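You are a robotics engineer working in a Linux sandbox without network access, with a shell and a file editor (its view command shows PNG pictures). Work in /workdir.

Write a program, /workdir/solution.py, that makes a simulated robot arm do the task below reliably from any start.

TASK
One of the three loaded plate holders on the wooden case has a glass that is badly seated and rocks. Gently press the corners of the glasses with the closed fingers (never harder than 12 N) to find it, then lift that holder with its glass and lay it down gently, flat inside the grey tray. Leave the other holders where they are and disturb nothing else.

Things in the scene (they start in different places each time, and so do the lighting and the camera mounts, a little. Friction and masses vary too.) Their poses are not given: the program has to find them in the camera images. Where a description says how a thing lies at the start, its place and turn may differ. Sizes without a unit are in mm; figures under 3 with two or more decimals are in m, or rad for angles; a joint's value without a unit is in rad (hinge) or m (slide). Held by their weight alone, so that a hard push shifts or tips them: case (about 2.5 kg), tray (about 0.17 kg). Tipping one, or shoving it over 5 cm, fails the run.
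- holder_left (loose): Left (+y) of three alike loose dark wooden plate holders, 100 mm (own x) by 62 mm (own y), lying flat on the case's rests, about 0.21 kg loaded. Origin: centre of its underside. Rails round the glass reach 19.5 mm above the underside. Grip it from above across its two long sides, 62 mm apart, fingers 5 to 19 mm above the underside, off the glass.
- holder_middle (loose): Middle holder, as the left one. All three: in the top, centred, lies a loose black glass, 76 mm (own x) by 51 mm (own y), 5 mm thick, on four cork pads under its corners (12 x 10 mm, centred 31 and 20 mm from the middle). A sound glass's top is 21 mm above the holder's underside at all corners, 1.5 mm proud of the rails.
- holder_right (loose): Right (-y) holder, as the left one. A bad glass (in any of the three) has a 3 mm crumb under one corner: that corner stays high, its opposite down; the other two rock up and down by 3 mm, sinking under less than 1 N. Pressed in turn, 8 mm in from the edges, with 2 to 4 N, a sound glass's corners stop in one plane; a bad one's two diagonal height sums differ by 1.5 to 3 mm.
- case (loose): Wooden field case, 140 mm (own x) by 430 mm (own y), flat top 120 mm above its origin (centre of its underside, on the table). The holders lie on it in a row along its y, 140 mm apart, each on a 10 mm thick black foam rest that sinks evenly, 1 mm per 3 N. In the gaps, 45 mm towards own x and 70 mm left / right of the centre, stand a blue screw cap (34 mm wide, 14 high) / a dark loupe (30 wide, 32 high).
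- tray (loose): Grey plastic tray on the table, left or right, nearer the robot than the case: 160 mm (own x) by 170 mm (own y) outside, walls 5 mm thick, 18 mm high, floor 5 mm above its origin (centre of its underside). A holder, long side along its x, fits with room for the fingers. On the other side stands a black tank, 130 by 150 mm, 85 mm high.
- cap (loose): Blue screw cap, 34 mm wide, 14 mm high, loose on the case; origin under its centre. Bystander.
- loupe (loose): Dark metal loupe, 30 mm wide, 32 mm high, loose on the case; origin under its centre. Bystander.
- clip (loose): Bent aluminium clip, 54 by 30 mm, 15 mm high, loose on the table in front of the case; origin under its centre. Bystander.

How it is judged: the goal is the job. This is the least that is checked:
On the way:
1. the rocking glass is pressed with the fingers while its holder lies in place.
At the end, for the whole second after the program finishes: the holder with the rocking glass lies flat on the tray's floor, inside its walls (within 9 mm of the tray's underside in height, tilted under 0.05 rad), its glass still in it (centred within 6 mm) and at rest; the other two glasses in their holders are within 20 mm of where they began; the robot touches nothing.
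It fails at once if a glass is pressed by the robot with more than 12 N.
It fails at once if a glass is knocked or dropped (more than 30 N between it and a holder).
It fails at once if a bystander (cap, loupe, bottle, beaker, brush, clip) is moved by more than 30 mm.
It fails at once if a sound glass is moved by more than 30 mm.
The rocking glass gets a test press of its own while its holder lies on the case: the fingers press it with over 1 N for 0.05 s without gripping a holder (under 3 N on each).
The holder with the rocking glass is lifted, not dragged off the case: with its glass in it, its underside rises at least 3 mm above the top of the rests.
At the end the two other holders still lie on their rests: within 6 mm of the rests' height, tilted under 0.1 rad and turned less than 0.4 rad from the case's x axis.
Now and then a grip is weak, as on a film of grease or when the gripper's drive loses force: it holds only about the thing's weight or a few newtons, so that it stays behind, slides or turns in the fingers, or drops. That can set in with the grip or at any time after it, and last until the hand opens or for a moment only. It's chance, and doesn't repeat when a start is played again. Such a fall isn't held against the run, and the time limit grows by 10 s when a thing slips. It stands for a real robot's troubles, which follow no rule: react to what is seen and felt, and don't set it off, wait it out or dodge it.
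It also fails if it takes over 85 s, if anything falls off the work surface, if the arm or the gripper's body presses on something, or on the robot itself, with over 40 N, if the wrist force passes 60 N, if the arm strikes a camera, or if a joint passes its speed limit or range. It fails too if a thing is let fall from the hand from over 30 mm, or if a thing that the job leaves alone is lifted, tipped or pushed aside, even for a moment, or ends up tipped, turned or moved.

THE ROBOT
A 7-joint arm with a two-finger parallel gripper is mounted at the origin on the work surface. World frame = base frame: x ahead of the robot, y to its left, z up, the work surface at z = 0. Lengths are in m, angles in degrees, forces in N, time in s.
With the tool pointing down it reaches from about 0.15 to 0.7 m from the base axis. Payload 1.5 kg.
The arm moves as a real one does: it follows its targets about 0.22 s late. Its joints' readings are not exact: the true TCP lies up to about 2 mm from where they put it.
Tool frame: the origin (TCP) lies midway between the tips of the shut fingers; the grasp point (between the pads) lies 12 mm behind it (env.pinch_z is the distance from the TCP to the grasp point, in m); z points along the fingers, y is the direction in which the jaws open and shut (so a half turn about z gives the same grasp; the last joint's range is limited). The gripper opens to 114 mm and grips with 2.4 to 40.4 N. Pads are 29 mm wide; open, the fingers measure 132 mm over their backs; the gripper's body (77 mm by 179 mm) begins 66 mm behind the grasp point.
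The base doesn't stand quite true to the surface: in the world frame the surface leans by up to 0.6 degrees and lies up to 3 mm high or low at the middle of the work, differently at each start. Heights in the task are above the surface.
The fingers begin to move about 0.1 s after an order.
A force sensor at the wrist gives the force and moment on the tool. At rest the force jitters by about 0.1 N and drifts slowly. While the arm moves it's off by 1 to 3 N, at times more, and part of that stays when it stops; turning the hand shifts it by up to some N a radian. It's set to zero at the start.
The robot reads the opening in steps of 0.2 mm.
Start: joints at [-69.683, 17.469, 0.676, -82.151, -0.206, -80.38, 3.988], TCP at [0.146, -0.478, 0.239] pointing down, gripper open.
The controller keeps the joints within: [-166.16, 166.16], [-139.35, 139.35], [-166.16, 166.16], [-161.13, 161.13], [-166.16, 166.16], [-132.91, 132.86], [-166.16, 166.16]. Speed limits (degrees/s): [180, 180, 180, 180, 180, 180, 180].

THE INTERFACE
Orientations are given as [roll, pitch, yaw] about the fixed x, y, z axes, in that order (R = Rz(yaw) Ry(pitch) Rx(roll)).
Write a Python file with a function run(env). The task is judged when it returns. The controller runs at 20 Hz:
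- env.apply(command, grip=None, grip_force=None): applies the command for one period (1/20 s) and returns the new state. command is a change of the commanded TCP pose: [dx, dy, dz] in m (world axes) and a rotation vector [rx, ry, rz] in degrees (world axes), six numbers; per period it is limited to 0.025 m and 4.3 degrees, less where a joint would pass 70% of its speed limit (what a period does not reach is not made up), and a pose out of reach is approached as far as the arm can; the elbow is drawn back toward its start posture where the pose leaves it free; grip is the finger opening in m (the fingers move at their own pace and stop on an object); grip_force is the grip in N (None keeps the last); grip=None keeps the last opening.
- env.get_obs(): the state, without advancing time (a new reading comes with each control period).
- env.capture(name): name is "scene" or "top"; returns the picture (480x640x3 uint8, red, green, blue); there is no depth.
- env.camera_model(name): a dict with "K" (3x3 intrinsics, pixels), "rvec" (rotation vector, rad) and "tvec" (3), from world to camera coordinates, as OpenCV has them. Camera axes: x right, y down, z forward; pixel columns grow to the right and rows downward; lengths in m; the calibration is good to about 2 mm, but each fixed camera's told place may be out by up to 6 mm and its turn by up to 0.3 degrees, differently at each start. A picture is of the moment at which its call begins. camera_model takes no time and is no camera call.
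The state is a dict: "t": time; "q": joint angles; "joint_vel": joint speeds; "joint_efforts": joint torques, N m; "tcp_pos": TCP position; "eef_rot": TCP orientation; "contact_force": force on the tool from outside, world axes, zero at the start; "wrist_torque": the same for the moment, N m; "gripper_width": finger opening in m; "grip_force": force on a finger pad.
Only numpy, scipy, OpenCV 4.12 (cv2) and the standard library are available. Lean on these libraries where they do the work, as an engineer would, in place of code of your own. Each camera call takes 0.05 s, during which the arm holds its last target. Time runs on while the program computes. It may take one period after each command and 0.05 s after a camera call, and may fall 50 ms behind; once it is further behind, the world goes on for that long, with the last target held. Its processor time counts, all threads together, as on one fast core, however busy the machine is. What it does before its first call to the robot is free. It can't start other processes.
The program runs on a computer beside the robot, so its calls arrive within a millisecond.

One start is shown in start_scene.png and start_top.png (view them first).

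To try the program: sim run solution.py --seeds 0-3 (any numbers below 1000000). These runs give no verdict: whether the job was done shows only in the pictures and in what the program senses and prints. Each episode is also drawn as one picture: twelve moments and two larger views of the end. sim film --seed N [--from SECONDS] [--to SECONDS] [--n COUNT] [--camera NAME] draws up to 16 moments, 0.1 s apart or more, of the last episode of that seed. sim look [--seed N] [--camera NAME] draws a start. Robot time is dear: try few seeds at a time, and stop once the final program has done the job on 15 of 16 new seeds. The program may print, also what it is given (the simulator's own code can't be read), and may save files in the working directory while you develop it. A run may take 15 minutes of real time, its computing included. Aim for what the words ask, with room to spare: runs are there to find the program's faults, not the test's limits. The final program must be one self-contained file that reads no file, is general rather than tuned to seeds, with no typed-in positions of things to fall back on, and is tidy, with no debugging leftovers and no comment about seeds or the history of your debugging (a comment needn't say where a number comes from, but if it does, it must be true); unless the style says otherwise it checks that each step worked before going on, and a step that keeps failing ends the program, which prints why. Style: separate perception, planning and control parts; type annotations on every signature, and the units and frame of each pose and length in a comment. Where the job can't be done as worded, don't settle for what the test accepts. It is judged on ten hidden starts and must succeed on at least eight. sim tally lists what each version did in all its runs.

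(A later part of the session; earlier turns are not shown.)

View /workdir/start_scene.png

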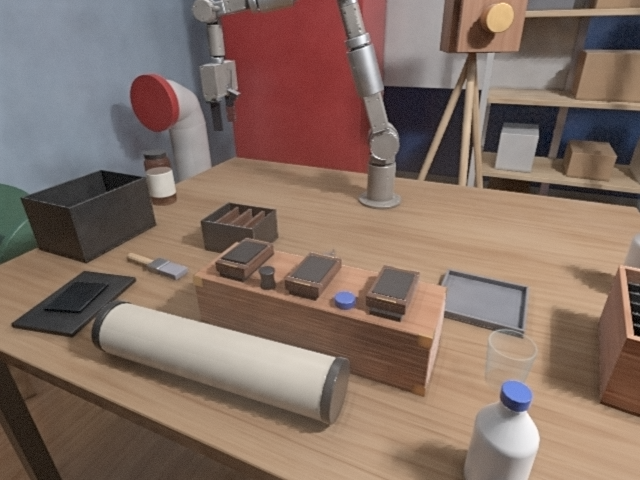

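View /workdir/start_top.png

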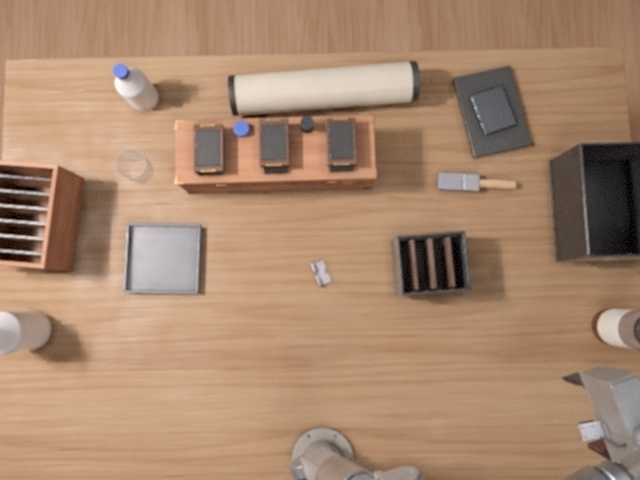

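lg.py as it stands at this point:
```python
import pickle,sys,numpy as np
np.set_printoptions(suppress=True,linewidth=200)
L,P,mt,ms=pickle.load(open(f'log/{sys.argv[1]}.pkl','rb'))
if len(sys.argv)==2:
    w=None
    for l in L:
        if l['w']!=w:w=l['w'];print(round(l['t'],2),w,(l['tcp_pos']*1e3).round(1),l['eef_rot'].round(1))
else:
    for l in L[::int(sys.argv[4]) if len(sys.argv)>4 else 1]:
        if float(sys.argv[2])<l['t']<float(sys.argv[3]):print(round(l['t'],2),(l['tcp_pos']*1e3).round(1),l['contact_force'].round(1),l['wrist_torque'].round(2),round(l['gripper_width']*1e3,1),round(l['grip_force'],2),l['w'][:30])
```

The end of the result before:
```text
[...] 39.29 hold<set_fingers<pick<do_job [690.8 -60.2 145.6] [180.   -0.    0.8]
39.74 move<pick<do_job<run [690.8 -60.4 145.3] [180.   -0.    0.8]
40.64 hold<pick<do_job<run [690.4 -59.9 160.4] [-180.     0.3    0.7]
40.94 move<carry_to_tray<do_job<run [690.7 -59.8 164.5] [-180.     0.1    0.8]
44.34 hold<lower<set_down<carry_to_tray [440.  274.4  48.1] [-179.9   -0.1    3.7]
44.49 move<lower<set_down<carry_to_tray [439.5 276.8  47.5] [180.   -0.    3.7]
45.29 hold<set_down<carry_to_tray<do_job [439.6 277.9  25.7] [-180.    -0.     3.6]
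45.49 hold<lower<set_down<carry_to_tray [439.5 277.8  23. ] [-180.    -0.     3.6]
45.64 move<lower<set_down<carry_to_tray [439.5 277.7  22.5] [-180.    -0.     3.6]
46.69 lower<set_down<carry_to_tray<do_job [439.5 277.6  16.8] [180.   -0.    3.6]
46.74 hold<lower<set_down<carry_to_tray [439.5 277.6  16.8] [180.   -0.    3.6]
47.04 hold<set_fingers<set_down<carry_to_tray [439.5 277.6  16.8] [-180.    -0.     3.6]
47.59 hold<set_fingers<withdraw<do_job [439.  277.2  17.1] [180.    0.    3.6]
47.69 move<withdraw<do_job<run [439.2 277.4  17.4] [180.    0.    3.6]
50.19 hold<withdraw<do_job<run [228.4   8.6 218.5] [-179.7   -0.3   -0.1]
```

```bash
cd /workdir; mk(){ (cat solution.py; echo "$2"; cat wrap_tail.py) > $1.py; }
mk injA "_g=grip_pose
grip_pose=lambda h,t:_g(h,t)+[-.024,0,0,0,0]
_s=set_down
def set_down(arm,f):
    arm.grip_force=2.4;arm.hold(.2);arm.grip_force=25.;arm.hold(.2);_s(arm,f)"
sim run injA.py --seeds 105; python3 lg.py 234127 | tail -18; cat solution.py
```

```text
seed 105: ran (37.48 s, 0.88 s of it while the program computed)
  peaks (forces smoothed over 0.04 s; joint_speed as a share of its limit): {'wrist_N': 5.92, 'joint_speed': 0.48}
  printed:
    shift [-1. -6.  0.] [[0.653, -0.023], [0.662, 0.116], [0.657, 0.256]]
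    right glass: diagonals differ by 1.97 mm
    the holder has slid or turned in the fingers: letting it lie flat in a light grip
    seen 36.2 [ 0.455 -0.264  0.005] -4.9 others moved [(0.1, -0.7), (0.1, -0.1)]
    done: the right holder lies in the tray
    log 234127
seed 105 drawn, picture: /workdir/pics/film_40_105.png
1 run
26.93 hold<lower<set_down<set_down [ 433.4 -263.4   49.8] [179.9  -0.1  -4.1]
27.07 move<lower<set_down<set_down [ 433.4 -263.4   49.8] [179.9  -0.1  -4.2]
27.38 lower<set_down<set_down<carry_to_tray [ 434.  -264.3   48.1] [179.9  -0.1  -4.3]
27.43 hold<lower<set_down<set_down [ 434.1 -264.5   47.4] [179.9  -0.1  -4.3]
27.73 hold<set_down<set_down<carry_to_tray [ 434.2 -264.5   47.7] [179.9  -0.1  -4.3]
27.93 hold<lower<set_down<set_down [ 433.3 -263.6   48.1] [180.    0.   -4.8]
28.07 move<lower<set_down<set_down [ 432.2 -263.2   48.5] [-180.     0.1   -4.6]
28.82 lower<set_down<set_down<carry_to_tray [ 432.2 -264.1   47.7] [179.9  -0.1  -4. ]
28.88 hold<lower<set_down<set_down [ 432.3 -264.2   47.7] [179.9  -0.1  -4.1]
29.18 hold<set_fingers<set_down<set_down [ 432.1 -263.7   47.2] [180.   -0.   -4.5]
29.52 hold<lower<set_down<set_down [ 432.2 -263.5   47.4] [180.    0.   -4.5]
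29.68 move<lower<set_down<set_down [ 432.  -263.3   47.3] [180.    0.1  -4.5]
31.93 hold<settle<set_down<set_down [ 432.5 -263.6   18.6] [180.    0.   -4.4]
32.12 settle<set_down<set_down<carry_to_tray [ 432.6 -263.6   18.5] [179.9   0.   -4.3]
32.17 hold<set_fingers<set_down<set_down [ 432.6 -263.7   18.5] [179.9  -0.   -4.3]
32.73 hold<set_fingers<withdraw<do_job [ 432.7 -263.8   17. ] [179.9  -0.   -4.4]
32.83 move<withdraw<do_job<run [ 432.5 -263.7   17. ] [179.9   0.   -4.4]
35.27 hold<withdraw<do_job<run [229.  -10.5 218.9] [-180.    -0.4   -0.6]
"""Find the rocking glass by pressing its corners, then lay its holder in the tray.

Unless a comment says otherwise, lengths are in m, angles in rad, forces in N, times in s,
and poses are in the world (robot base) frame. Yaw is the turn about the world's z.
"""
from __future__ import annotations

from dataclasses import dataclass
from typing import Any, Callable

import cv2
import numpy as np
from scipy import optimize
from scipy.spatial import distance
from scipy.spatial.transform import Rotation

# ------------------------------------------------------------------ dimensions
# Sizes are (own x, own y) in m; heights are in m above the thing's own underside.
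HOLDER_SIZE = (0.100, 0.062)
GLASS_SIZE = (0.076, 0.051)
GLASS_TOP = 0.021            # above the holder's underside
HOLDER_PITCH = 0.140         # between neighbouring holders, along the case's y
CASE_SIZE = (0.140, 0.430)
CASE_TOP = 0.120
REST_TOP = 0.130             # above the table
REST_STIFFNESS = 3000.0      # N/m
TRAY_SIZE = (0.160, 0.170)
TRAY_RIM = 0.018
TRAY_WALL = 0.005
TRAY_FLOOR = 0.005
FINGER_SIZE = (0.029, 0.018)  # tip of the shut fingers, tool x and tool y
HAND_SIZE = (0.077, 0.179)    # the gripper's body, tool x and tool y

# The part of the table that is searched: centre (world x, y) and size, m.
SEARCH_CENTRE = (0.45, 0.0)
SEARCH_SIZE = (0.70, 1.10)

PERIOD = 0.05                # control period, s


class StepFailed(Exception):
    """A step could not be done; the message says why."""


@dataclass(frozen=True)
class Pose:
    """A level thing: `pos` is the centre of its underside (world, m), `yaw` in rad."""

    pos: np.ndarray
    yaw: float

    def to_world(self, x: float, y: float, z: float = 0.0) -> np.ndarray:
        """Own-frame point (m) to world point (m)."""
        cos, sin = np.cos(self.yaw), np.sin(self.yaw)
        return self.pos + [cos * x - sin * y, sin * x + cos * y, z]

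    def to_own(self, point: np.ndarray) -> np.ndarray:
        """World point (m) to own-frame point (m)."""
        return Rotation.from_euler("z", -self.yaw).apply(point - self.pos)

    def at_height(self, z: float) -> Pose:
        """The same pose with its underside at height `z` (world, m)."""
        return Pose(np.array([self.pos[0], self.pos[1], z]), self.yaw)

    def covers(self, point: np.ndarray, size: tuple[float, float]) -> bool:
        """Whether a world point (m) lies over the centred own-frame rectangle `size` (m)."""
        return bool(np.all(np.abs(self.to_own(point)[:2]) < np.array(size) / 2))


def wrap(angle: float, period: float = np.pi) -> float:
    """The angle (rad) nearest zero that is equal modulo `period` (rad)."""
    return float((angle + period / 2) % period - period / 2)


# ------------------------------------------------------------------ perception
class TopCamera:
    """The overhead camera, with a calibration that can be corrected."""

    def __init__(self, env: Any) -> None:
        self.env = env
        model = env.camera_model("top")
        self.intrinsics = np.array(model["K"], float)
        self.rotation = cv2.Rodrigues(np.array(model["rvec"], float))[0]  # world to camera
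        self.position = -self.rotation.T @ np.ravel(model["tvec"])        # world, m

    def picture(self) -> np.ndarray:
        """A red-green-blue picture, averaged over two frames against noise."""
        return np.mean([self.env.capture("top") for _ in range(2)], axis=0, dtype=np.float32)

    def along_ray(self, point: np.ndarray, z: float) -> np.ndarray:
        """The world point (m) at height `z` (m) that is seen in the same pixel as `point`."""
        ray = point - self.position
        return self.position + ray * (z - self.position[2]) / ray[2]

    def plan_view(self, image: np.ndarray, plane: Pose, size: tuple[float, float],
                  step: float) -> np.ndarray:
        """Resample a level rectangle of `size` (m) centred on `plane`, at `step` m a pixel.

        Columns run along the plane's own x and rows along its own y.
        """
        count = np.round(np.array(size) / step).astype(int) + 1
        corner = plane.to_world(*(-(count - 1) / 2 * step))
        cos, sin = step * np.cos(plane.yaw), step * np.sin(plane.yaw)
        to_ray = np.column_stack([[cos, sin, 0], [-sin, cos, 0], corner - self.position])
        return cv2.warpPerspective(image, self.intrinsics @ self.rotation @ to_ray,
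                                   (int(count[0]), int(count[1])),
                                   flags=cv2.INTER_LINEAR | cv2.WARP_INVERSE_MAP)


def pixel_to_world(plane: Pose, shape: tuple[int, ...], step: float,
                   column: float, row: float) -> np.ndarray:
    """World point (m) of a pixel in an array centred on `plane`, at `step` m a pixel."""
    return plane.to_world((column - (shape[1] - 1) / 2) * step, (row - (shape[0] - 1) / 2) * step)


def centred_grid(size: tuple[float, float], step: float) -> list[np.ndarray]:
    """Own x and y (m) of each pixel in a centred rectangle of `size` (m), at `step` m a pixel."""
    return np.meshgrid(*(np.linspace(-side / 2, side / 2, round(side / step) + 1) for side in size))


def warmth(image: np.ndarray) -> np.ndarray:
    """Red minus blue as a share of the brightness: about 0.2 on wood, near 0 on grey."""
    return (image[..., 0] - image[..., 2]) / (image.sum(axis=2) + 10.0)


def feature_weights(in_tray: bool) -> np.ndarray:
    """Weights of log brightness and warmth; shadows on the tray make brightness a poor guide."""
    return np.array([0.15 if in_tray else 1.0, 4.0], np.float32)


def holder_features(image: np.ndarray, in_tray: bool) -> np.ndarray:
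    """Two channels that change little with the lighting: log brightness and warmth."""
    return np.dstack([np.log(image.mean(axis=2) + 10.0), warmth(image)]) * feature_weights(in_tray)


def holder_template(step: float, in_tray: bool) -> np.ndarray:
    """A holder's top in `holder_features` relative to its glass, at `step` m a pixel.

    In the tray it includes a margin of grey floor; on wood, with its shadows, it has none.
    """
    fine = 0.0005
    x, y = np.abs(centred_grid((0.112, 0.076) if in_tray else (0.100, 0.060), fine))
    top = np.full((*x.shape, 2), (0.20, -0.02), np.float32)                         # tray floor
    top[(x < HOLDER_SIZE[0] / 2 + fine) & (y < HOLDER_SIZE[1] / 2)] = (0.10, 0.11)  # rails
    top[(x < GLASS_SIZE[0] / 2) & (y < GLASS_SIZE[1] / 2)] = 0.0                    # glass
    top[(np.abs(x - 0.048) < 0.0025) & (y < 0.017)] = (0.45, 0.16)                  # brass strips
    top *= feature_weights(in_tray)
    stride = round(step / fine)
    return np.ascontiguousarray(cv2.GaussianBlur(top, (0, 0), 0.0022 / fine)[::stride, ::stride])


def refine_holder(camera: TopCamera, features: np.ndarray, guess: Pose,
                  in_tray: bool) -> tuple[float, Pose]:
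    """Fit the template near `guess`, keeping its height. Returns the correlation and the pose."""
    step = 0.001
    template = holder_template(step, in_tray)
    size = ((template.shape[1] - 1) * step, (template.shape[0] - 1) * step)

    def centred(patch: np.ndarray) -> np.ndarray:
        return (patch - np.float32(cv2.mean(patch)[:2])).ravel()

    def moved(change: np.ndarray) -> Pose:
        """`change` is own x and y in mm and a turn in degrees."""
        return Pose(guess.to_world(*change[:2] / 1000), wrap(guess.yaw + np.radians(change[2])))

    def mismatch(change: np.ndarray) -> float:
        top = moved(change).at_height(guess.pos[2] + GLASS_TOP)
        return distance.cosine(centred(camera.plan_view(features, top, size, step)), centred(template))

    fit = optimize.minimize(mismatch, np.zeros(3), method="Nelder-Mead", options={
        "initial_simplex": np.vstack([np.zeros(3), 2 * np.eye(3)]), "xatol": 0.1, "fatol": 1e-3})
    return 1.0 - fit.fun, moved(fit.x)


def glass_candidates(camera: TopCamera, image: np.ndarray, z: float) -> list[np.ndarray]:
    """Middles (world, m) of dark, colourless, even patches that could be glasses at height `z`."""
    step = 0.002
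    plane = Pose(np.array([*SEARCH_CENTRE, z]), 0.0)
    view = camera.plan_view(image, plane, SEARCH_SIZE, step)
    grey = cv2.blur(view.mean(axis=2), (3, 3))
    window = np.ones((15, 15), np.uint8)
    even = cv2.morphologyEx(grey, cv2.MORPH_GRADIENT, window) < 0.3 * grey
    dull = (cv2.blur(warmth(view), window.shape) < 0.10) & (grey < 0.95 * np.median(grey))
    _, _, stats, middles = cv2.connectedComponentsWithStats((even & dull).astype(np.uint8))
    shares = stats[1:, cv2.CC_STAT_AREA] * step**2 / np.prod(GLASS_SIZE)
    return [pixel_to_world(plane, grey.shape, step, *middle)
            for share, middle in zip(shares, middles[1:]) if 0.03 < share < 1.0]


def find_holders(camera: TopCamera, image: np.ndarray, underside: float,
                 in_tray: bool = False) -> list[Pose]:
    """All loaded holders seen with their undersides at height `underside` (m), best first."""
    step, least_correlation = 0.004, 0.72
    features, template = holder_features(image, in_tray), holder_template(step, in_tray)
    size = ((template.shape[1] + 7) * step, (template.shape[0] + 5) * step)
    found = []
    for centre in glass_candidates(camera, image, underside + GLASS_TOP):
        guesses = []
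        for yaw in np.radians(np.arange(-90, 90, 15)):
            patch = Pose(centre, yaw)
            scores = cv2.matchTemplate(camera.plan_view(features, patch, size, step),
                                       template, cv2.TM_CCOEFF_NORMED)
            _, score, _, peak = cv2.minMaxLoc(scores)
            guesses.append((score, Pose(pixel_to_world(patch, scores.shape, step, *peak), yaw)))
        score, guess = max(guesses, key=lambda item: item[0])
        if score > least_correlation - 0.22:
            found.append(refine_holder(camera, features, guess.at_height(underside), in_tray))
    holders: list[Pose] = []
    for score, pose in sorted(found, key=lambda item: -item[0]):
        if score > least_correlation and not any(h.covers(pose.pos, HOLDER_SIZE) for h in holders):
            holders.append(pose)
    return holders


def find_row(camera: TopCamera, image: np.ndarray) -> list[Pose] | None:
    """The three holders on the case, from right (-y) to left (+y)."""
    holders = find_holders(camera, image, REST_TOP)
    for middle in holders:
        row = [next((h for h in holders
                     if np.linalg.norm(h.pos - middle.to_world(0, side * HOLDER_PITCH)) < 0.045), None)
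               for side in (-1, 0, 1)]
        if all(h is not None for h in row):
            return row
    return None


def find_moved_holder(camera: TopCamera, image: np.ndarray, case: Pose,
                      others: list[Pose]) -> Pose | None:
    """The holder that is not one of `others`: in the tray, on the table or on the case."""
    for underside, in_tray in ((TRAY_FLOOR, True), (0.0, False), (REST_TOP, False)):
        for holder in find_holders(camera, image, underside, in_tray):
            raised = camera.along_ray(holder.to_world(0, 0, GLASS_TOP), REST_TOP + GLASS_TOP)
            if (case.covers(raised, CASE_SIZE) == (underside == REST_TOP)
                    and not any(other.covers(raised, HOLDER_SIZE) for other in others)):
                return holder
    return None


def find_tray(camera: TopCamera, image: np.ndarray) -> Pose | None:
    """The empty tray: a light, colourless, filled rectangle of the tray's size."""
    step = 0.002
    plane = Pose(np.array([*SEARCH_CENTRE, TRAY_RIM / 2]), 0.0)
    view = cv2.GaussianBlur(camera.plan_view(image, plane, SEARCH_SIZE, step), (0, 0), 1.0)
    grey, warm = view.mean(axis=2), warmth(view)
    for share in (0.5, 0.35, 0.2):
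        mask = ((warm < share * np.median(warm)) & (grey > 0.4 * np.median(grey))).astype(np.uint8)
        mask = cv2.morphologyEx(mask, cv2.MORPH_OPEN, np.ones((7, 7), np.uint8))
        for outline in cv2.findContours(mask, cv2.RETR_EXTERNAL, cv2.CHAIN_APPROX_SIMPLE)[0]:
            (column, row), sides, degrees = cv2.minAreaRect(outline)
            if (np.all(np.abs(np.sort(sides) * step - TRAY_SIZE) < 0.015)
                    and cv2.contourArea(outline) > 0.88 * sides[0] * sides[1]
                    and grey[round(row), round(column)] > 0.65 * np.median(grey)):
                centre = pixel_to_world(plane, grey.shape, step, column, row)
                return Pose(centre * [1, 1, 0], wrap(np.radians(degrees), np.pi / 2))
    return None


def find_fingertip(camera: TopCamera, image: np.ndarray, expected: Pose) -> np.ndarray | None:
    """Where the shut fingers' leading edge is seen (world, m), against the case's wood.

    `expected` is the middle of that edge, with the fingers pointing along its own x.
    """
    step, window, reach = 0.0005, (0.020, 0.034), 0.018  # pixel, template size, search radius; m
    x, y = centred_grid(window, step)
    outside = np.maximum(x, np.abs(y) - FINGER_SIZE[1] / 2).astype(np.float32) / 0.002
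< truncated lines 295-444 >
... below this is a weak grip
# Narrower than a holder but wider than its glass: fingers that slide off cannot pinch the glass.
HOLD_WIDTH = 0.056


class Arm:
    """Moves the tool through tool poses and keeps the latest readings."""

    def __init__(self, env: Any) -> None:
        self.env = env
        self.state = env.get_obs()
        self.target = self.measured_pose()  # last commanded tool pose
        self.rotation = self.measured_rotation()
        self.grip: float | None = None      # finger opening, m
        self.grip_force = GRIP_FORCE

    @property
    def pos(self) -> np.ndarray:
        """Measured TCP position (world, m)."""
        return np.array(self.state["tcp_pos"])

    @property
    def force(self) -> np.ndarray:
        """Outside force on the tool (world axes, N), with the sensor's drift in it."""
        return np.array(self.state["contact_force"])

    def measured_rotation(self) -> Rotation:
        return Rotation.from_euler("xyz", self.state["eef_rot"], degrees=True)

    def measured_pose(self) -> np.ndarray:
        _, pitch, yaw = np.radians(self.state["eef_rot"])
        return tool_pose(self.pos, yaw, -pitch)

    def step(self, pose: np.ndarray) -> None:
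        """Command a tool pose for one period."""
        rotation = tool_rotation(pose)
        turn = (rotation * self.rotation.inv()).as_rotvec(degrees=True)
        self.state = self.env.apply(np.r_[pose[:3] - self.target[:3], turn],
                                    grip=self.grip, grip_force=self.grip_force)
        self.target, self.rotation = pose.copy(), rotation

    def hold(self, duration: float) -> np.ndarray:
        """Keep the target for `duration` s. Returns the mean force (world axes, N)."""
        forces = []
        for _ in range(round(duration / PERIOD)):
            self.step(self.target)
            forces.append(self.force)
        return np.mean(forces, axis=0)

    def move(self, waypoints: list[np.ndarray], speed: float = 0.3, blend: float = 0.5,
             stop: Callable[[], bool] | None = None) -> bool:
        """Follow tool poses at `speed` (m/s). Returns False if `stop` cut the move short."""
        bias = self.force
        for pose in smooth_path([self.target, *waypoints], speed, blend):
            self.step(pose)
            if np.linalg.norm(self.force - bias) > 15.0:
                raise StepFailed("the hand ran into something")
            if stop is not None and stop():
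                return False
        return True

    def settle(self) -> None:
        """Wait until the arm has caught up with its target and stands still."""
        self.hold(0.2)
        for _ in range(20):
            before = self.pos
            self.step(self.target)
            if np.linalg.norm(self.pos - before) < 0.0002:
                return

    def arrive(self) -> None:
        """Wait for the arm to get to its target; make up what the controller left out."""
        goal = self.target
        for _ in range(3):
            for _ in range(round(1.5 / PERIOD)):
                self.step(goal)
                miss = np.linalg.norm(self.pos - goal[:3])
                turn = (self.measured_rotation() * self.rotation.inv()).magnitude()
                if miss < 0.0025 and turn < np.radians(0.8):
                    return
            self.target, self.rotation = self.measured_pose(), self.measured_rotation()
            self.move([goal], 0.1, 0.2)
        raise StepFailed(f"cannot reach {goal[:3].round(3)}: {miss * 1000:.0f} mm short")

    def travel(self, goal: np.ndarray, height: float, speed: float = 0.3) -> None:
        """Go to a tool pose at `speed` (m/s), crossing at no less than `height` (world z, m)."""
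        height = max(height, self.target[2])
        self.move([at_height(self.target, height), at_height(goal, height), goal], speed, 0.4)
        self.arrive()

    def lower(self, z: float, speed: float, limit: float) -> bool:
        """Go down towards height `z` (world, m) at `speed` (m/s).

        Stops and eases off if the upward force grows by `limit` N. Returns whether it did.
        """
        bias = self.hold(0.15)[2]
        if self.move([at_height(self.target, z)], speed, 0.2, lambda: self.force[2] - bias > limit):
            return False
        self.step(at_height(self.target, self.pos[2] + 0.0007))
        self.hold(0.3)
        return True

    def set_fingers(self, opening: float, force: float = GRIP_FORCE) -> None:
        """Order a finger opening (m) and grip force (N), and wait for the fingers to stop."""
        if (opening, force) != (self.grip, self.grip_force):
            self.grip, self.grip_force = opening, force
            self.hold(0.25)
        for _ in range(40):
            before = self.state["gripper_width"]
            self.hold(0.1)
            if abs(self.state["gripper_width"] - before) < 0.0003:
                return

    def holding(self, least_force: float = 0.0) -> bool:
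        """Whether something as wide as a holder is gripped with at least `least_force` N."""
        return (abs(self.state["gripper_width"] - HOLDER_SIZE[1]) < 0.003
                and self.state["grip_force"] >= least_force)


def calibrate(arm: Arm, camera: TopCamera, row: list[Pose]) -> np.ndarray:
    """Correct the camera's place by looking at the fingertips. Returns the shift (world, m)."""
    arm.grip = 0.0
    for first, second in ((row[1], row[2]), (row[0], row[1])):
        pose = calibration_pose(camera, first, second)
        arm.move([at_height(pose, TRAVEL_HEIGHT), pose], 0.35, 0.6)
        arm.settle()
        edge = arm.pos + arm.measured_rotation().apply([FINGER_SIZE[0] / 2, 0, 0])
        seen = find_fingertip(camera, camera.picture(), Pose(edge, pose[3]))
        if seen is not None:
            camera.position = camera.position + edge - seen
            return edge - seen
    raise StepFailed("the top camera does not see the fingertips")


def press(arm: Arm, lowest: float) -> float:
    """Press straight down with the shut fingers, no deeper than `lowest` (world z, m).

    Returns the fingertips' height (world, m) at PRESS_FORCE.
    """
    pad_bias = arm.state["grip_force"]
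    readings: list[tuple[float, float, float]] = []  # height (m), wrist force, pad force (N)

    def advance(depth: float) -> None:
        arm.step(at_height(arm.target, arm.target[2] - depth))
        readings.append((arm.pos[2], arm.force[2], 2 * (arm.state["grip_force"] - pad_bias)))

    def loads() -> np.ndarray:
        """Upward wrist force (N) at each reading, less its level just before the touch."""
        _, wrist, pads = np.array(readings).T
        free = wrist[pads < 0.05][-30:]
        return wrist - (np.median(free) if len(free) else wrist[0])

    # The pads feel the touch without the wrist sensor's noise. The arm's lag carries the
    # force on to about 3 N after the target has stopped.
    advance(0.0)
    while readings[-1][2] < 1.3 and loads()[-1] < 3.0:
        if arm.target[2] < lowest:
            raise StepFailed("no glass under the fingers")
        advance(PRESS_SPEED * PERIOD)
    for _ in range(3):
        advance(0.0)
    heights = np.array(readings)[-3:, 0]
    return float(np.mean(heights + (loads()[-3:] - PRESS_FORCE) / REST_STIFFNESS))


def press_corners(arm: Arm, holder: Pose, clearance: float) -> list[float]:
    """Press a glass's corners in turn, starting `clearance` m above its expected top.

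    Returns their heights (world, m) in CORNERS' order.
    """
    top = holder.pos[2] + GLASS_TOP
    heights: list[float] = []
    for corner in corner_poses(holder, top + clearance):
        if heights:
            heel = FINGER_SIZE[0] * corner[4]  # a leaning fingertip needs more room below it
            arm.move([at_height(corner, arm.target[2] + heel)], 0.2, 0.3)
            arm.hold(0.3)
        else:
            arm.travel(corner, top + 0.025, 0.25)
        heights.append(press(arm, top - 0.012))
        arm.move([at_height(arm.target, max(heights) + 0.007)], 0.04, 0.15)
    return heights


def find_rocking(arm: Arm, row: list[Pose]) -> tuple[int, float]:
    """Press the glasses until one rocks.

    Returns its holder's index in `row` and the felt height of that holder's underside (world, m).
    """
    twists = np.zeros(len(row))
    underside, clearance = REST_TOP, 0.012
    for turn in range(len(row) + 1):
        index = turn if turn < len(row) else int(np.argmax(twists))  # last: the likeliest again
        heights = press_corners(arm, row[index].at_height(underside), clearance)
        underside, clearance = min(heights) + PRESS_FORCE / REST_STIFFNESS - GLASS_TOP, 0.008
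        twists[index] = twist(heights)
        print(f"{HOLDER_NAMES[index]} glass: diagonals differ by {twists[index] * 1000:.2f} mm")
        if twists[index] > ROCKING_TWIST:
            return index, underside
    raise StepFailed("none of the glasses rocks")


def feel_height(arm: Arm, holder: Pose) -> Pose:
    """Touch the middle of a holder's glass. Returns the holder's pose with the felt height."""
    top = holder.pos[2] + GLASS_TOP
    arm.grip = 0.0
    arm.travel(tool_pose(holder.to_world(0, 0, GLASS_TOP + 0.018), holder.yaw), TRAVEL_HEIGHT)
    arm.set_fingers(0.0)
    felt = press(arm, top - 0.020)
    arm.move([at_height(arm.target, felt + 0.010)], 0.04, 0.15)
    return holder.at_height(felt - GLASS_TOP)


def pick(arm: Arm, holder: Pose, grip: np.ndarray) -> bool:
    """Grip a holder at tool pose `grip` and lift it. Returns whether it is firmly held."""
    speed = 0.03 if holder.pos[2] > CASE_TOP else 0.01  # a fallen holder may have things beside it
    above = at_height(grip, holder.pos[2] + GLASS_TOP + 0.015)
    arm.grip = OPEN_WIDTH
    arm.travel(above, above[2])
    arm.set_fingers(OPEN_WIDTH)
    for _ in range(3):
        blocked = arm.lower(grip[2], speed, 3.5) and arm.lower(grip[2], 0.008, 2.5)
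        if blocked and arm.pos[2] > grip[2] + 0.006:
            print("the fingers met something beside the holder")
            return False
        arm.settle()
        arm.set_fingers(HOLD_WIDTH)
        arm.move([at_height(grip, grip[2] + LIFT)], 0.04, 0.4, lambda: not arm.holding(FIRM_GRIP))
        if arm.holding(FIRM_GRIP):
            arm.hold(0.3)
        if arm.holding(FIRM_GRIP):
            return True
        if not arm.holding():
            print("the holder is not between the fingers")
            return False
        print("the grip is weak: putting the holder back to grip it again")
        arm.lower(grip[2], 0.02, 4.0)
        arm.hold(0.2)
        if not arm.holding():
            return False
        arm.set_fingers(OPEN_WIDTH)
    return False


def set_down(arm: Arm, floor: float) -> None:
    """Lower the held holder onto a surface at about height `floor` (world, m), and let go."""
    level = floor + GRIP_HEIGHT  # TCP height at which an unslipped holder touches
    arm.lower(level + 0.010, 0.04, 4.0)
    arm.hold(0.2)
    touched = arm.holding() and arm.lower(level - 0.012, 0.008, 2.5)
    if not arm.holding():
        print("the holder slipped as it was lowered")
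        return
    if not touched:
        raise StepFailed("no surface under the holder")
    if arm.pos[2] > level + 0.005:
        print("the holder has slid or turned in the fingers: letting it lie flat in a light grip")
        arm.set_fingers(HOLD_WIDTH, 3.0)
        arm.lower(level + 0.003, 0.015, 10.0)
        arm.settle()
    arm.set_fingers(OPEN_WIDTH)


def carry_to_tray(arm: Arm, holder: Pose, case: Pose, tray: Pose) -> None:
    """Carry the holder just lifted from pose `holder` to the tray, and lay it down there."""
    lifted = arm.target

    def must_stop() -> bool:
        """Squeeze harder if the grip weakens; stop if the holder is lost or can still go back."""
        if not arm.holding(FIRM_GRIP):
            arm.grip_force = MAX_GRIP_FORCE
        near_start = np.linalg.norm(arm.target[:3] - lifted[:3]) < 0.04
        return not arm.holding(FIRM_GRIP if near_start else 0.0)

    if arm.move(carry_waypoints(lifted, case, tray), 0.2, 0.6, must_stop):
        set_down(arm, tray.pos[2] + TRAY_FLOOR)
    elif arm.holding() and arm.move([lifted], 0.1, 0.3, lambda: not arm.holding()):
        print("the grip is weak: putting the holder back")
        set_down(arm, holder.pos[2])
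    else:
        print("the holder slipped on the way")


def withdraw(arm: Arm) -> None:
    """Open the hand, raise it, and take it out of the camera's view of the work."""
    arm.set_fingers(OPEN_WIDTH)
    start = arm.target
    arm.move([at_height(start, start[2] + 0.015)], 0.05, 0.2)
    arm.move([at_height(start, TRAVEL_HEIGHT), tool_pose(np.array(LOOKOUT), 0.0)], 0.35)
    arm.hold(0.3)


def survey(camera: TopCamera) -> tuple[list[Pose], Pose]:
    """The three holders (right to left) and the tray."""
    for _ in range(3):
        image = camera.picture()
        row, tray = find_row(camera, image), find_tray(camera, image)
        if row is not None and tray is not None:
            return row, tray
    raise StepFailed(f"cannot see the {'three holders' if row is None else 'tray'}")


def relocate(camera: TopCamera, case: Pose, others: list[Pose]) -> Pose:
    """Where the holder that is being moved lies now."""
    for _ in range(3):
        holder = find_moved_holder(camera, camera.picture(), case, others)
        if holder is not None:
            return holder
    raise StepFailed("cannot see the holder lying face up with its glass in it")


def do_job(env: Any) -> None:
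    """Survey, calibrate, test the glasses, then move the bad one until it is seen in the tray."""
    camera = TopCamera(env)
    row, tray = survey(camera)
    arm = Arm(env)
    shift = calibrate(arm, camera, row)
    row, tray = [Pose(h.pos + shift, h.yaw) for h in row], Pose(tray.pos + shift, tray.yaw)
    case = case_pose(row)

    index, underside = find_rocking(arm, row)
    holder, others = row[index].at_height(underside), row[:index] + row[index + 1:]
    tray = tray.at_height(underside - REST_TOP)
    seen = holder
    for _ in range(MAX_ATTEMPTS):
        if not hand_fits(seen, case):
            raise StepFailed("the holder fell too close to the case for the hand to grip it")
        moved = np.linalg.norm(seen.pos[:2] - holder.pos[:2]) > 0.008
        holder = feel_height(arm, seen) if moved else seen.at_height(holder.pos[2])
        if pick(arm, holder, grip_pose(holder, tray)):
            carry_to_tray(arm, holder, case, tray)
        withdraw(arm)
        seen = relocate(camera, case, others)
        if inside_walls(seen, HOLDER_SIZE, tray):
            print(f"done: the {HOLDER_NAMES[index]} holder lies in the tray")
            return
    raise StepFailed(f"the holder is not in the tray after {MAX_ATTEMPTS} attempts")


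def run(env: Any) -> None:
    """Do the job; if it has to be given up, stop and print why."""
    cv2.setNumThreads(1)
    try:
        do_job(env)
    except StepFailed as failure:
        print(f"giving up: {failure}")
```

```bash
cd /workdir; python3 - <<'E'
s=open('solution.py').read()
def rep(a,b):
    global s
    assert a in s,a
    s=s.replace(a,b)
rep('''        Stops and eases off if the upward force grows by `limit` N. Returns whether it did.
        """
        bias = self.hold(0.15)[2]
        if self.move([at_height(self.target, z)], speed, 0.2, lambda: self.force[2] - bias > limit):
            return False
''','''        Stops and eases off if the upward force grows by `limit` N or a held holder is lost.
        Returns whether it stopped short.
        """
        held = self.holding()
        bias = self.hold(0.15)[2]
        if self.move([at_height(self.target, z)], speed, 0.2,
                     lambda: self.force[2] - bias > limit or (held and not self.holding())):
            return False
''')
rep("arm.lower(level + 0.010, 0.04, 4.0)","arm.lower(level + 0.010, 0.025, 4.0)")
rep('''-> Rotation:
        return Rotation.from_euler("xyz", self''','''-> Rotation:
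        """Measured tool-to-world rotation."""
        return Rotation.from_euler("xyz", self''')
rep('''-> np.ndarray:
        _, pitch, yaw''','''-> np.ndarray:
        """Measured tool pose (world, m and rad)."""
        _, pitch, yaw''')
rep('''    twists = np.zeros(len(row))
    underside, clearance = REST_TOP, 0.012
''','''    twists = np.zeros(len(row))
    underside, clearance = REST_TOP, 0.012  # world z and margin, m; the margin shrinks once felt
''')
rep('''"""The three holders (right to left) and the tray."""''','''"""Poses (world, m) of the three holders, right to left, and of the tray."""''')
rep('''"""Where the holder that is being moved lies now."""''','''"""The pose (world, m) in which the holder that is being moved lies now."""''')
open('solution.py','w').write(s)
E
sed -n 292,450p solution.py; awk 'length>105' solution.py; sim run solution.py --seeds 200-203; sim run solution.py --seeds 204-207
```

```text
CARRY_HEIGHT = 0.040         # underside of a carried holder above the table: clears clip and tray
ROCKING_TWIST = 0.0008       # about midway between a sound glass and the least bad one
LOOKOUT = (0.22, 0.0, TRAVEL_HEIGHT)  # TCP position from which the arm hides none of the work


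def tool_pose(pos: np.ndarray, yaw: float, lean: float = 0.0) -> np.ndarray:
    """Tool pose from a TCP position (world, m) and angles (rad)."""
    return np.array([*pos, yaw, lean], float)


def at_height(pose: np.ndarray, z: float) -> np.ndarray:
    """The same tool pose with its TCP at height `z` (world, m)."""
    return np.array([pose[0], pose[1], z, pose[3], pose[4]])


def tool_rotation(pose: np.ndarray) -> Rotation:
    """Tool-to-world rotation of a tool pose."""
    return Rotation.from_euler("xyz", [np.pi, -pose[4], pose[3]])


def smooth_path(waypoints: list[np.ndarray], speed: float, blend: float) -> np.ndarray:
    """Tool poses, one a period, through `waypoints` at `speed` (m/s).

    Starts, stops and corners are rounded over `blend` s.
    """
    turn_speed = np.radians(55.0)  # rad/s
    points = np.array(waypoints)
    legs = np.diff(points, axis=0)
    durations = np.maximum(np.linalg.norm(legs[:, :3], axis=1) / speed,
                           np.linalg.norm(legs[:, 3:], axis=1) / turn_speed)
    times = np.r_[0.0, np.cumsum(durations + 1e-6)]
    kernel = np.hanning(round(blend / PERIOD) + 2)[1:-1]
    samples = np.arange(2 - len(kernel), times[-1] / PERIOD + len(kernel)) * PERIOD
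    return np.column_stack([np.convolve(np.interp(samples, times, axis), kernel / kernel.sum(), "valid")
                            for axis in points.T])


def case_pose(row: list[Pose]) -> Pose:
    """The case's pose (to about 10 mm), from the three holders on it."""
    return Pose(np.mean([h.pos for h in row], axis=0) * [1, 1, 0], float(np.mean([h.yaw for h in row])))


def calibration_pose(camera: TopCamera, first: Pose, second: Pose) -> np.ndarray:
    """Tool pose that shows the fingertips to the camera against bare wood between two holders."""
    gap = Pose((first.pos + second.pos) / 2, (first.yaw + second.yaw) / 2)
    backdrop = gap.to_world(-0.025, 0, CASE_TOP - REST_TOP)
    tip = camera.along_ray(backdrop, REST_TOP + GLASS_TOP + 0.045)
    sight = tip - camera.position
    return tool_pose(tip, gap.yaw, np.arctan2(sight[0], -sight[2]) + np.radians(25.0))


def corner_poses(holder: Pose, z: float) -> list[np.ndarray]:
    """Tool poses at height `z` (world, m) over the four corners of a holder's glass.

    At the edge of the arm's reach the fingers lean outward on the two far corners. Both get
    the same lean, and each diagonal has one of them, so it drops out of the twist.
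    """
    x, y = np.array(GLASS_SIZE) / 2 - CORNER_INSET
    points = [holder.at_height(z).to_world(sx * x, sy * y) for sx, sy in CORNERS]
    lean = max(0.0, max(np.hypot(*point[:2]) for point in points) - UPRIGHT_REACH) / WRIST_LENGTH
    return [tool_pose(point, holder.yaw, lean if sx > 0 else 0.0)
            for point, (sx, _) in zip(points, CORNERS)]


def twist(heights: list[float]) -> float:
    """Difference (m) between the two diagonal sums of corner heights (m, in CORNERS' order)."""
    return abs(heights[0] + heights[2] - heights[1] - heights[3])


def overlap(first: Pose, first_size: tuple[float, float],
            second: Pose, second_size: tuple[float, float]) -> bool:
    """Whether two centred rectangles (own-frame sizes, m) overlap, seen from above."""
    boxes = [(tuple(1000 * pose.pos[:2]), tuple(1000 * np.array(size)), np.degrees(pose.yaw))
             for pose, size in ((first, first_size), (second, second_size))]
    return cv2.rotatedRectangleIntersection(*boxes)[0] != cv2.INTERSECT_NONE


def inside_walls(pose: Pose, size: tuple[float, float], tray: Pose) -> bool:
    """Whether a centred rectangle (own-frame size, m) lies wholly inside the tray's walls."""
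    inside = (TRAY_SIZE[0] - 2 * TRAY_WALL, TRAY_SIZE[1] - 2 * TRAY_WALL)
    return all(tray.covers(pose.to_world(sx * size[0] / 2, sy * size[1] / 2), inside)
               for sx, sy in CORNERS)


def hand_fits(holder: Pose, case: Pose) -> bool:
    """Whether the gripper's body stays clear of the case when it grips this holder."""
    padded_case = (CASE_SIZE[0] + 0.020, CASE_SIZE[1] + 0.020)
    return holder.pos[2] > CASE_TOP / 2 or not overlap(holder, HAND_SIZE, case, padded_case)


def grip_pose(holder: Pose, tray: Pose) -> np.ndarray:
    """Tool pose for gripping a holder; above the rim if it has fallen against a tray wall."""
    pose = tool_pose(holder.to_world(0, 0, GRIP_HEIGHT), holder.yaw)
    jaws = (FINGER_SIZE[0], OPEN_WIDTH + FINGER_SIZE[1])
    if overlap(holder, jaws, tray, TRAY_SIZE) and not inside_walls(holder, jaws, tray):
        highest = holder.pos[2] + GLASS_TOP - 0.006
        return at_height(pose, np.clip(tray.pos[2] + TRAY_RIM + 0.002, pose[2], highest))
    return pose


def carry_waypoints(lifted: np.ndarray, case: Pose, tray: Pose) -> list[np.ndarray]:
    """Tool poses from a just-lifted holder to above the tray, never over the other holders."""
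    over_tray = tool_pose(tray.to_world(0, 0, CARRY_HEIGHT + GRIP_HEIGHT), tray.yaw)
    start = case.to_own(lifted[:3])
    if lifted[2] < CASE_TOP:
        return [at_height(lifted, over_tray[2]), over_tray]
    clear_x = -(CASE_SIZE[0] + HOLDER_SIZE[0]) / 2 - 0.030
    clear = tool_pose(case.to_world(clear_x, start[1], start[2]), lifted[3])
    waypoints = [clear]
    if clear[1] * tray.pos[1] < 0:  # on the tank's side: stay high as far as the middle
        share = clear[1] / (clear[1] - over_tray[1])
        waypoints.append(at_height(clear + share * (over_tray - clear), clear[2]))
    low = waypoints[-1] + 0.35 * (over_tray - waypoints[-1])
    return [*waypoints, at_height(low, over_tray[2]), over_tray]


# --------------------------------------------------------------------- control
HOLDER_NAMES = ("right", "middle", "left")
MAX_ATTEMPTS = 4             # at moving the holder
PRESS_SPEED = 0.005          # m/s
PRESS_FORCE = 2.5            # corner heights are compared at this force
GRIP_FORCE = 25.0
MAX_GRIP_FORCE = 40.0
FIRM_GRIP = 0.8 * GRIP_FORCE  # a pad force below this is a weak grip
# Narrower than a holder but wider than its glass: fingers that slide off cannot pinch the glass.
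HOLD_WIDTH = 0.056


class Arm:
    """Moves the tool through tool poses and keeps the latest readings."""

    def __init__(self, env: Any) -> None:
        self.env = env
        self.state = env.get_obs()
        self.target = self.measured_pose()  # last commanded tool pose
        self.rotation = self.measured_rotation()
        self.grip: float | None = None      # finger opening, m
        self.grip_force = GRIP_FORCE

    @property
    def pos(self) -> np.ndarray:
        """Measured TCP position (world, m)."""
        return np.array(self.state["tcp_pos"])

    @property
    def force(self) -> np.ndarray:
        """Outside force on the tool (world axes, N), with the sensor's drift in it."""
        return np.array(self.state["contact_force"])

    def measured_rotation(self) -> Rotation:
        """Measured tool-to-world rotation."""
        return Rotation.from_euler("xyz", self.state["eef_rot"], degrees=True)

    def measured_pose(self) -> np.ndarray:
        """Measured tool pose (world, m and rad)."""
        _, pitch, yaw = np.radians(self.state["eef_rot"])
        return tool_pose(self.pos, yaw, -pitch)

    def step(self, pose: np.ndarray) -> None:
seed 200: ran (49.21 s, 0.51 s of it while the program computed)
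  peaks (forces smoothed over 0.04 s; joint_speed as a share of its limit): {'wrist_N': 3.92, 'joint_speed': 0.37}
  printed:
    right glass: diagonals differ by 0.10 mm
    middle glass: diagonals differ by 1.79 mm
    done: the middle holder lies in the tray
seed 201: ran (62.83 s, 0.53 s of it while the program computed)
  peaks (forces smoothed over 0.04 s; joint_speed as a share of its limit): {'wrist_N': 5.59, 'joint_speed': 0.36}
  printed:
    right glass: diagonals differ by 0.04 mm
    middle glass: diagonals differ by 0.06 mm
    left glass: diagonals differ by 1.85 mm
    done: the left holder lies in the tray
seed 202: ran (49.31 s, 0.56 s of it while the program computed)
  peaks (forces smoothed over 0.04 s; joint_speed as a share of its limit): {'wrist_N': 6.72, 'joint_speed': 0.36}
  printed:
    right glass: diagonals differ by 0.14 mm
    middle glass: diagonals differ by 1.91 mm
    done: the middle holder lies in the tray
seed 203: ran (48.8 s, 0.4 s of it while the program computed)
  peaks (forces smoothed over 0.04 s; joint_speed as a share of its limit): {'wrist_N': 4.47, 'joint_speed': 0.35}
  printed:
    right glass: diagonals differ by 0.06 mm
    middle glass: diagonals differ by 1.41 mm
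    done: the middle holder lies in the tray
seed 200 drawn, picture: /workdir/pics/film_44_200.png
seed 201 drawn, picture: /workdir/pics/film_44_201.png
seed 202 drawn, picture: /workdir/pics/film_44_202.png
seed 203 drawn, picture: /workdir/pics/film_44_203.png
4 run
seed 204: ran (48.73 s, 0.33 s of it while the program computed)
  peaks (forces smoothed over 0.04 s; joint_speed as a share of its limit): {'wrist_N': 4.21, 'joint_speed': 0.48}
  printed:
    right glass: diagonals differ by 0.04 mm
    middle glass: diagonals differ by 1.85 mm
    done: the middle holder lies in the tray
seed 205: ran (48.57 s, 0.37 s of it while the program computed)
  peaks (forces smoothed over 0.04 s; joint_speed as a share of its limit): {'wrist_N': 3.52, 'joint_speed': 0.39}
  printed:
    right glass: diagonals differ by 0.10 mm
    middle glass: diagonals differ by 2.04 mm
    done: the middle holder lies in the tray
seed 206: ran (62.54 s, 1.19 s of it while the program computed)
  peaks (forces smoothed over 0.04 s; joint_speed as a share of its limit): {'wrist_N': 3.95, 'joint_speed': 0.44}
  printed:
    right glass: diagonals differ by 0.04 mm
    middle glass: diagonals differ by 0.07 mm
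    left glass: diagonals differ by 1.91 mm
    giving up: cannot see the holder lying face up with its glass in it
seed 207: ran (37.45 s, 0.3 s of it while the program computed)
  peaks (forces smoothed over 0.04 s; joint_speed as a share of its limit): {'wrist_N': 3.23, 'joint_speed': 0.37}
  printed:
    right glass: diagonals differ by 2.06 mm
    done: the right holder lies in the tray
seed 204 drawn, picture: /workdir/pics/film_48_204.png
seed 205 drawn, picture: /workdir/pics/film_48_205.png
seed 206 drawn, picture: /workdir/pics/film_48_206.png
seed 207 drawn, picture: /workdir/pics/film_48_207.png
4 run
```

View /workdir/pics/film_48_206.png

View /workdir/pics/film_48_207.png

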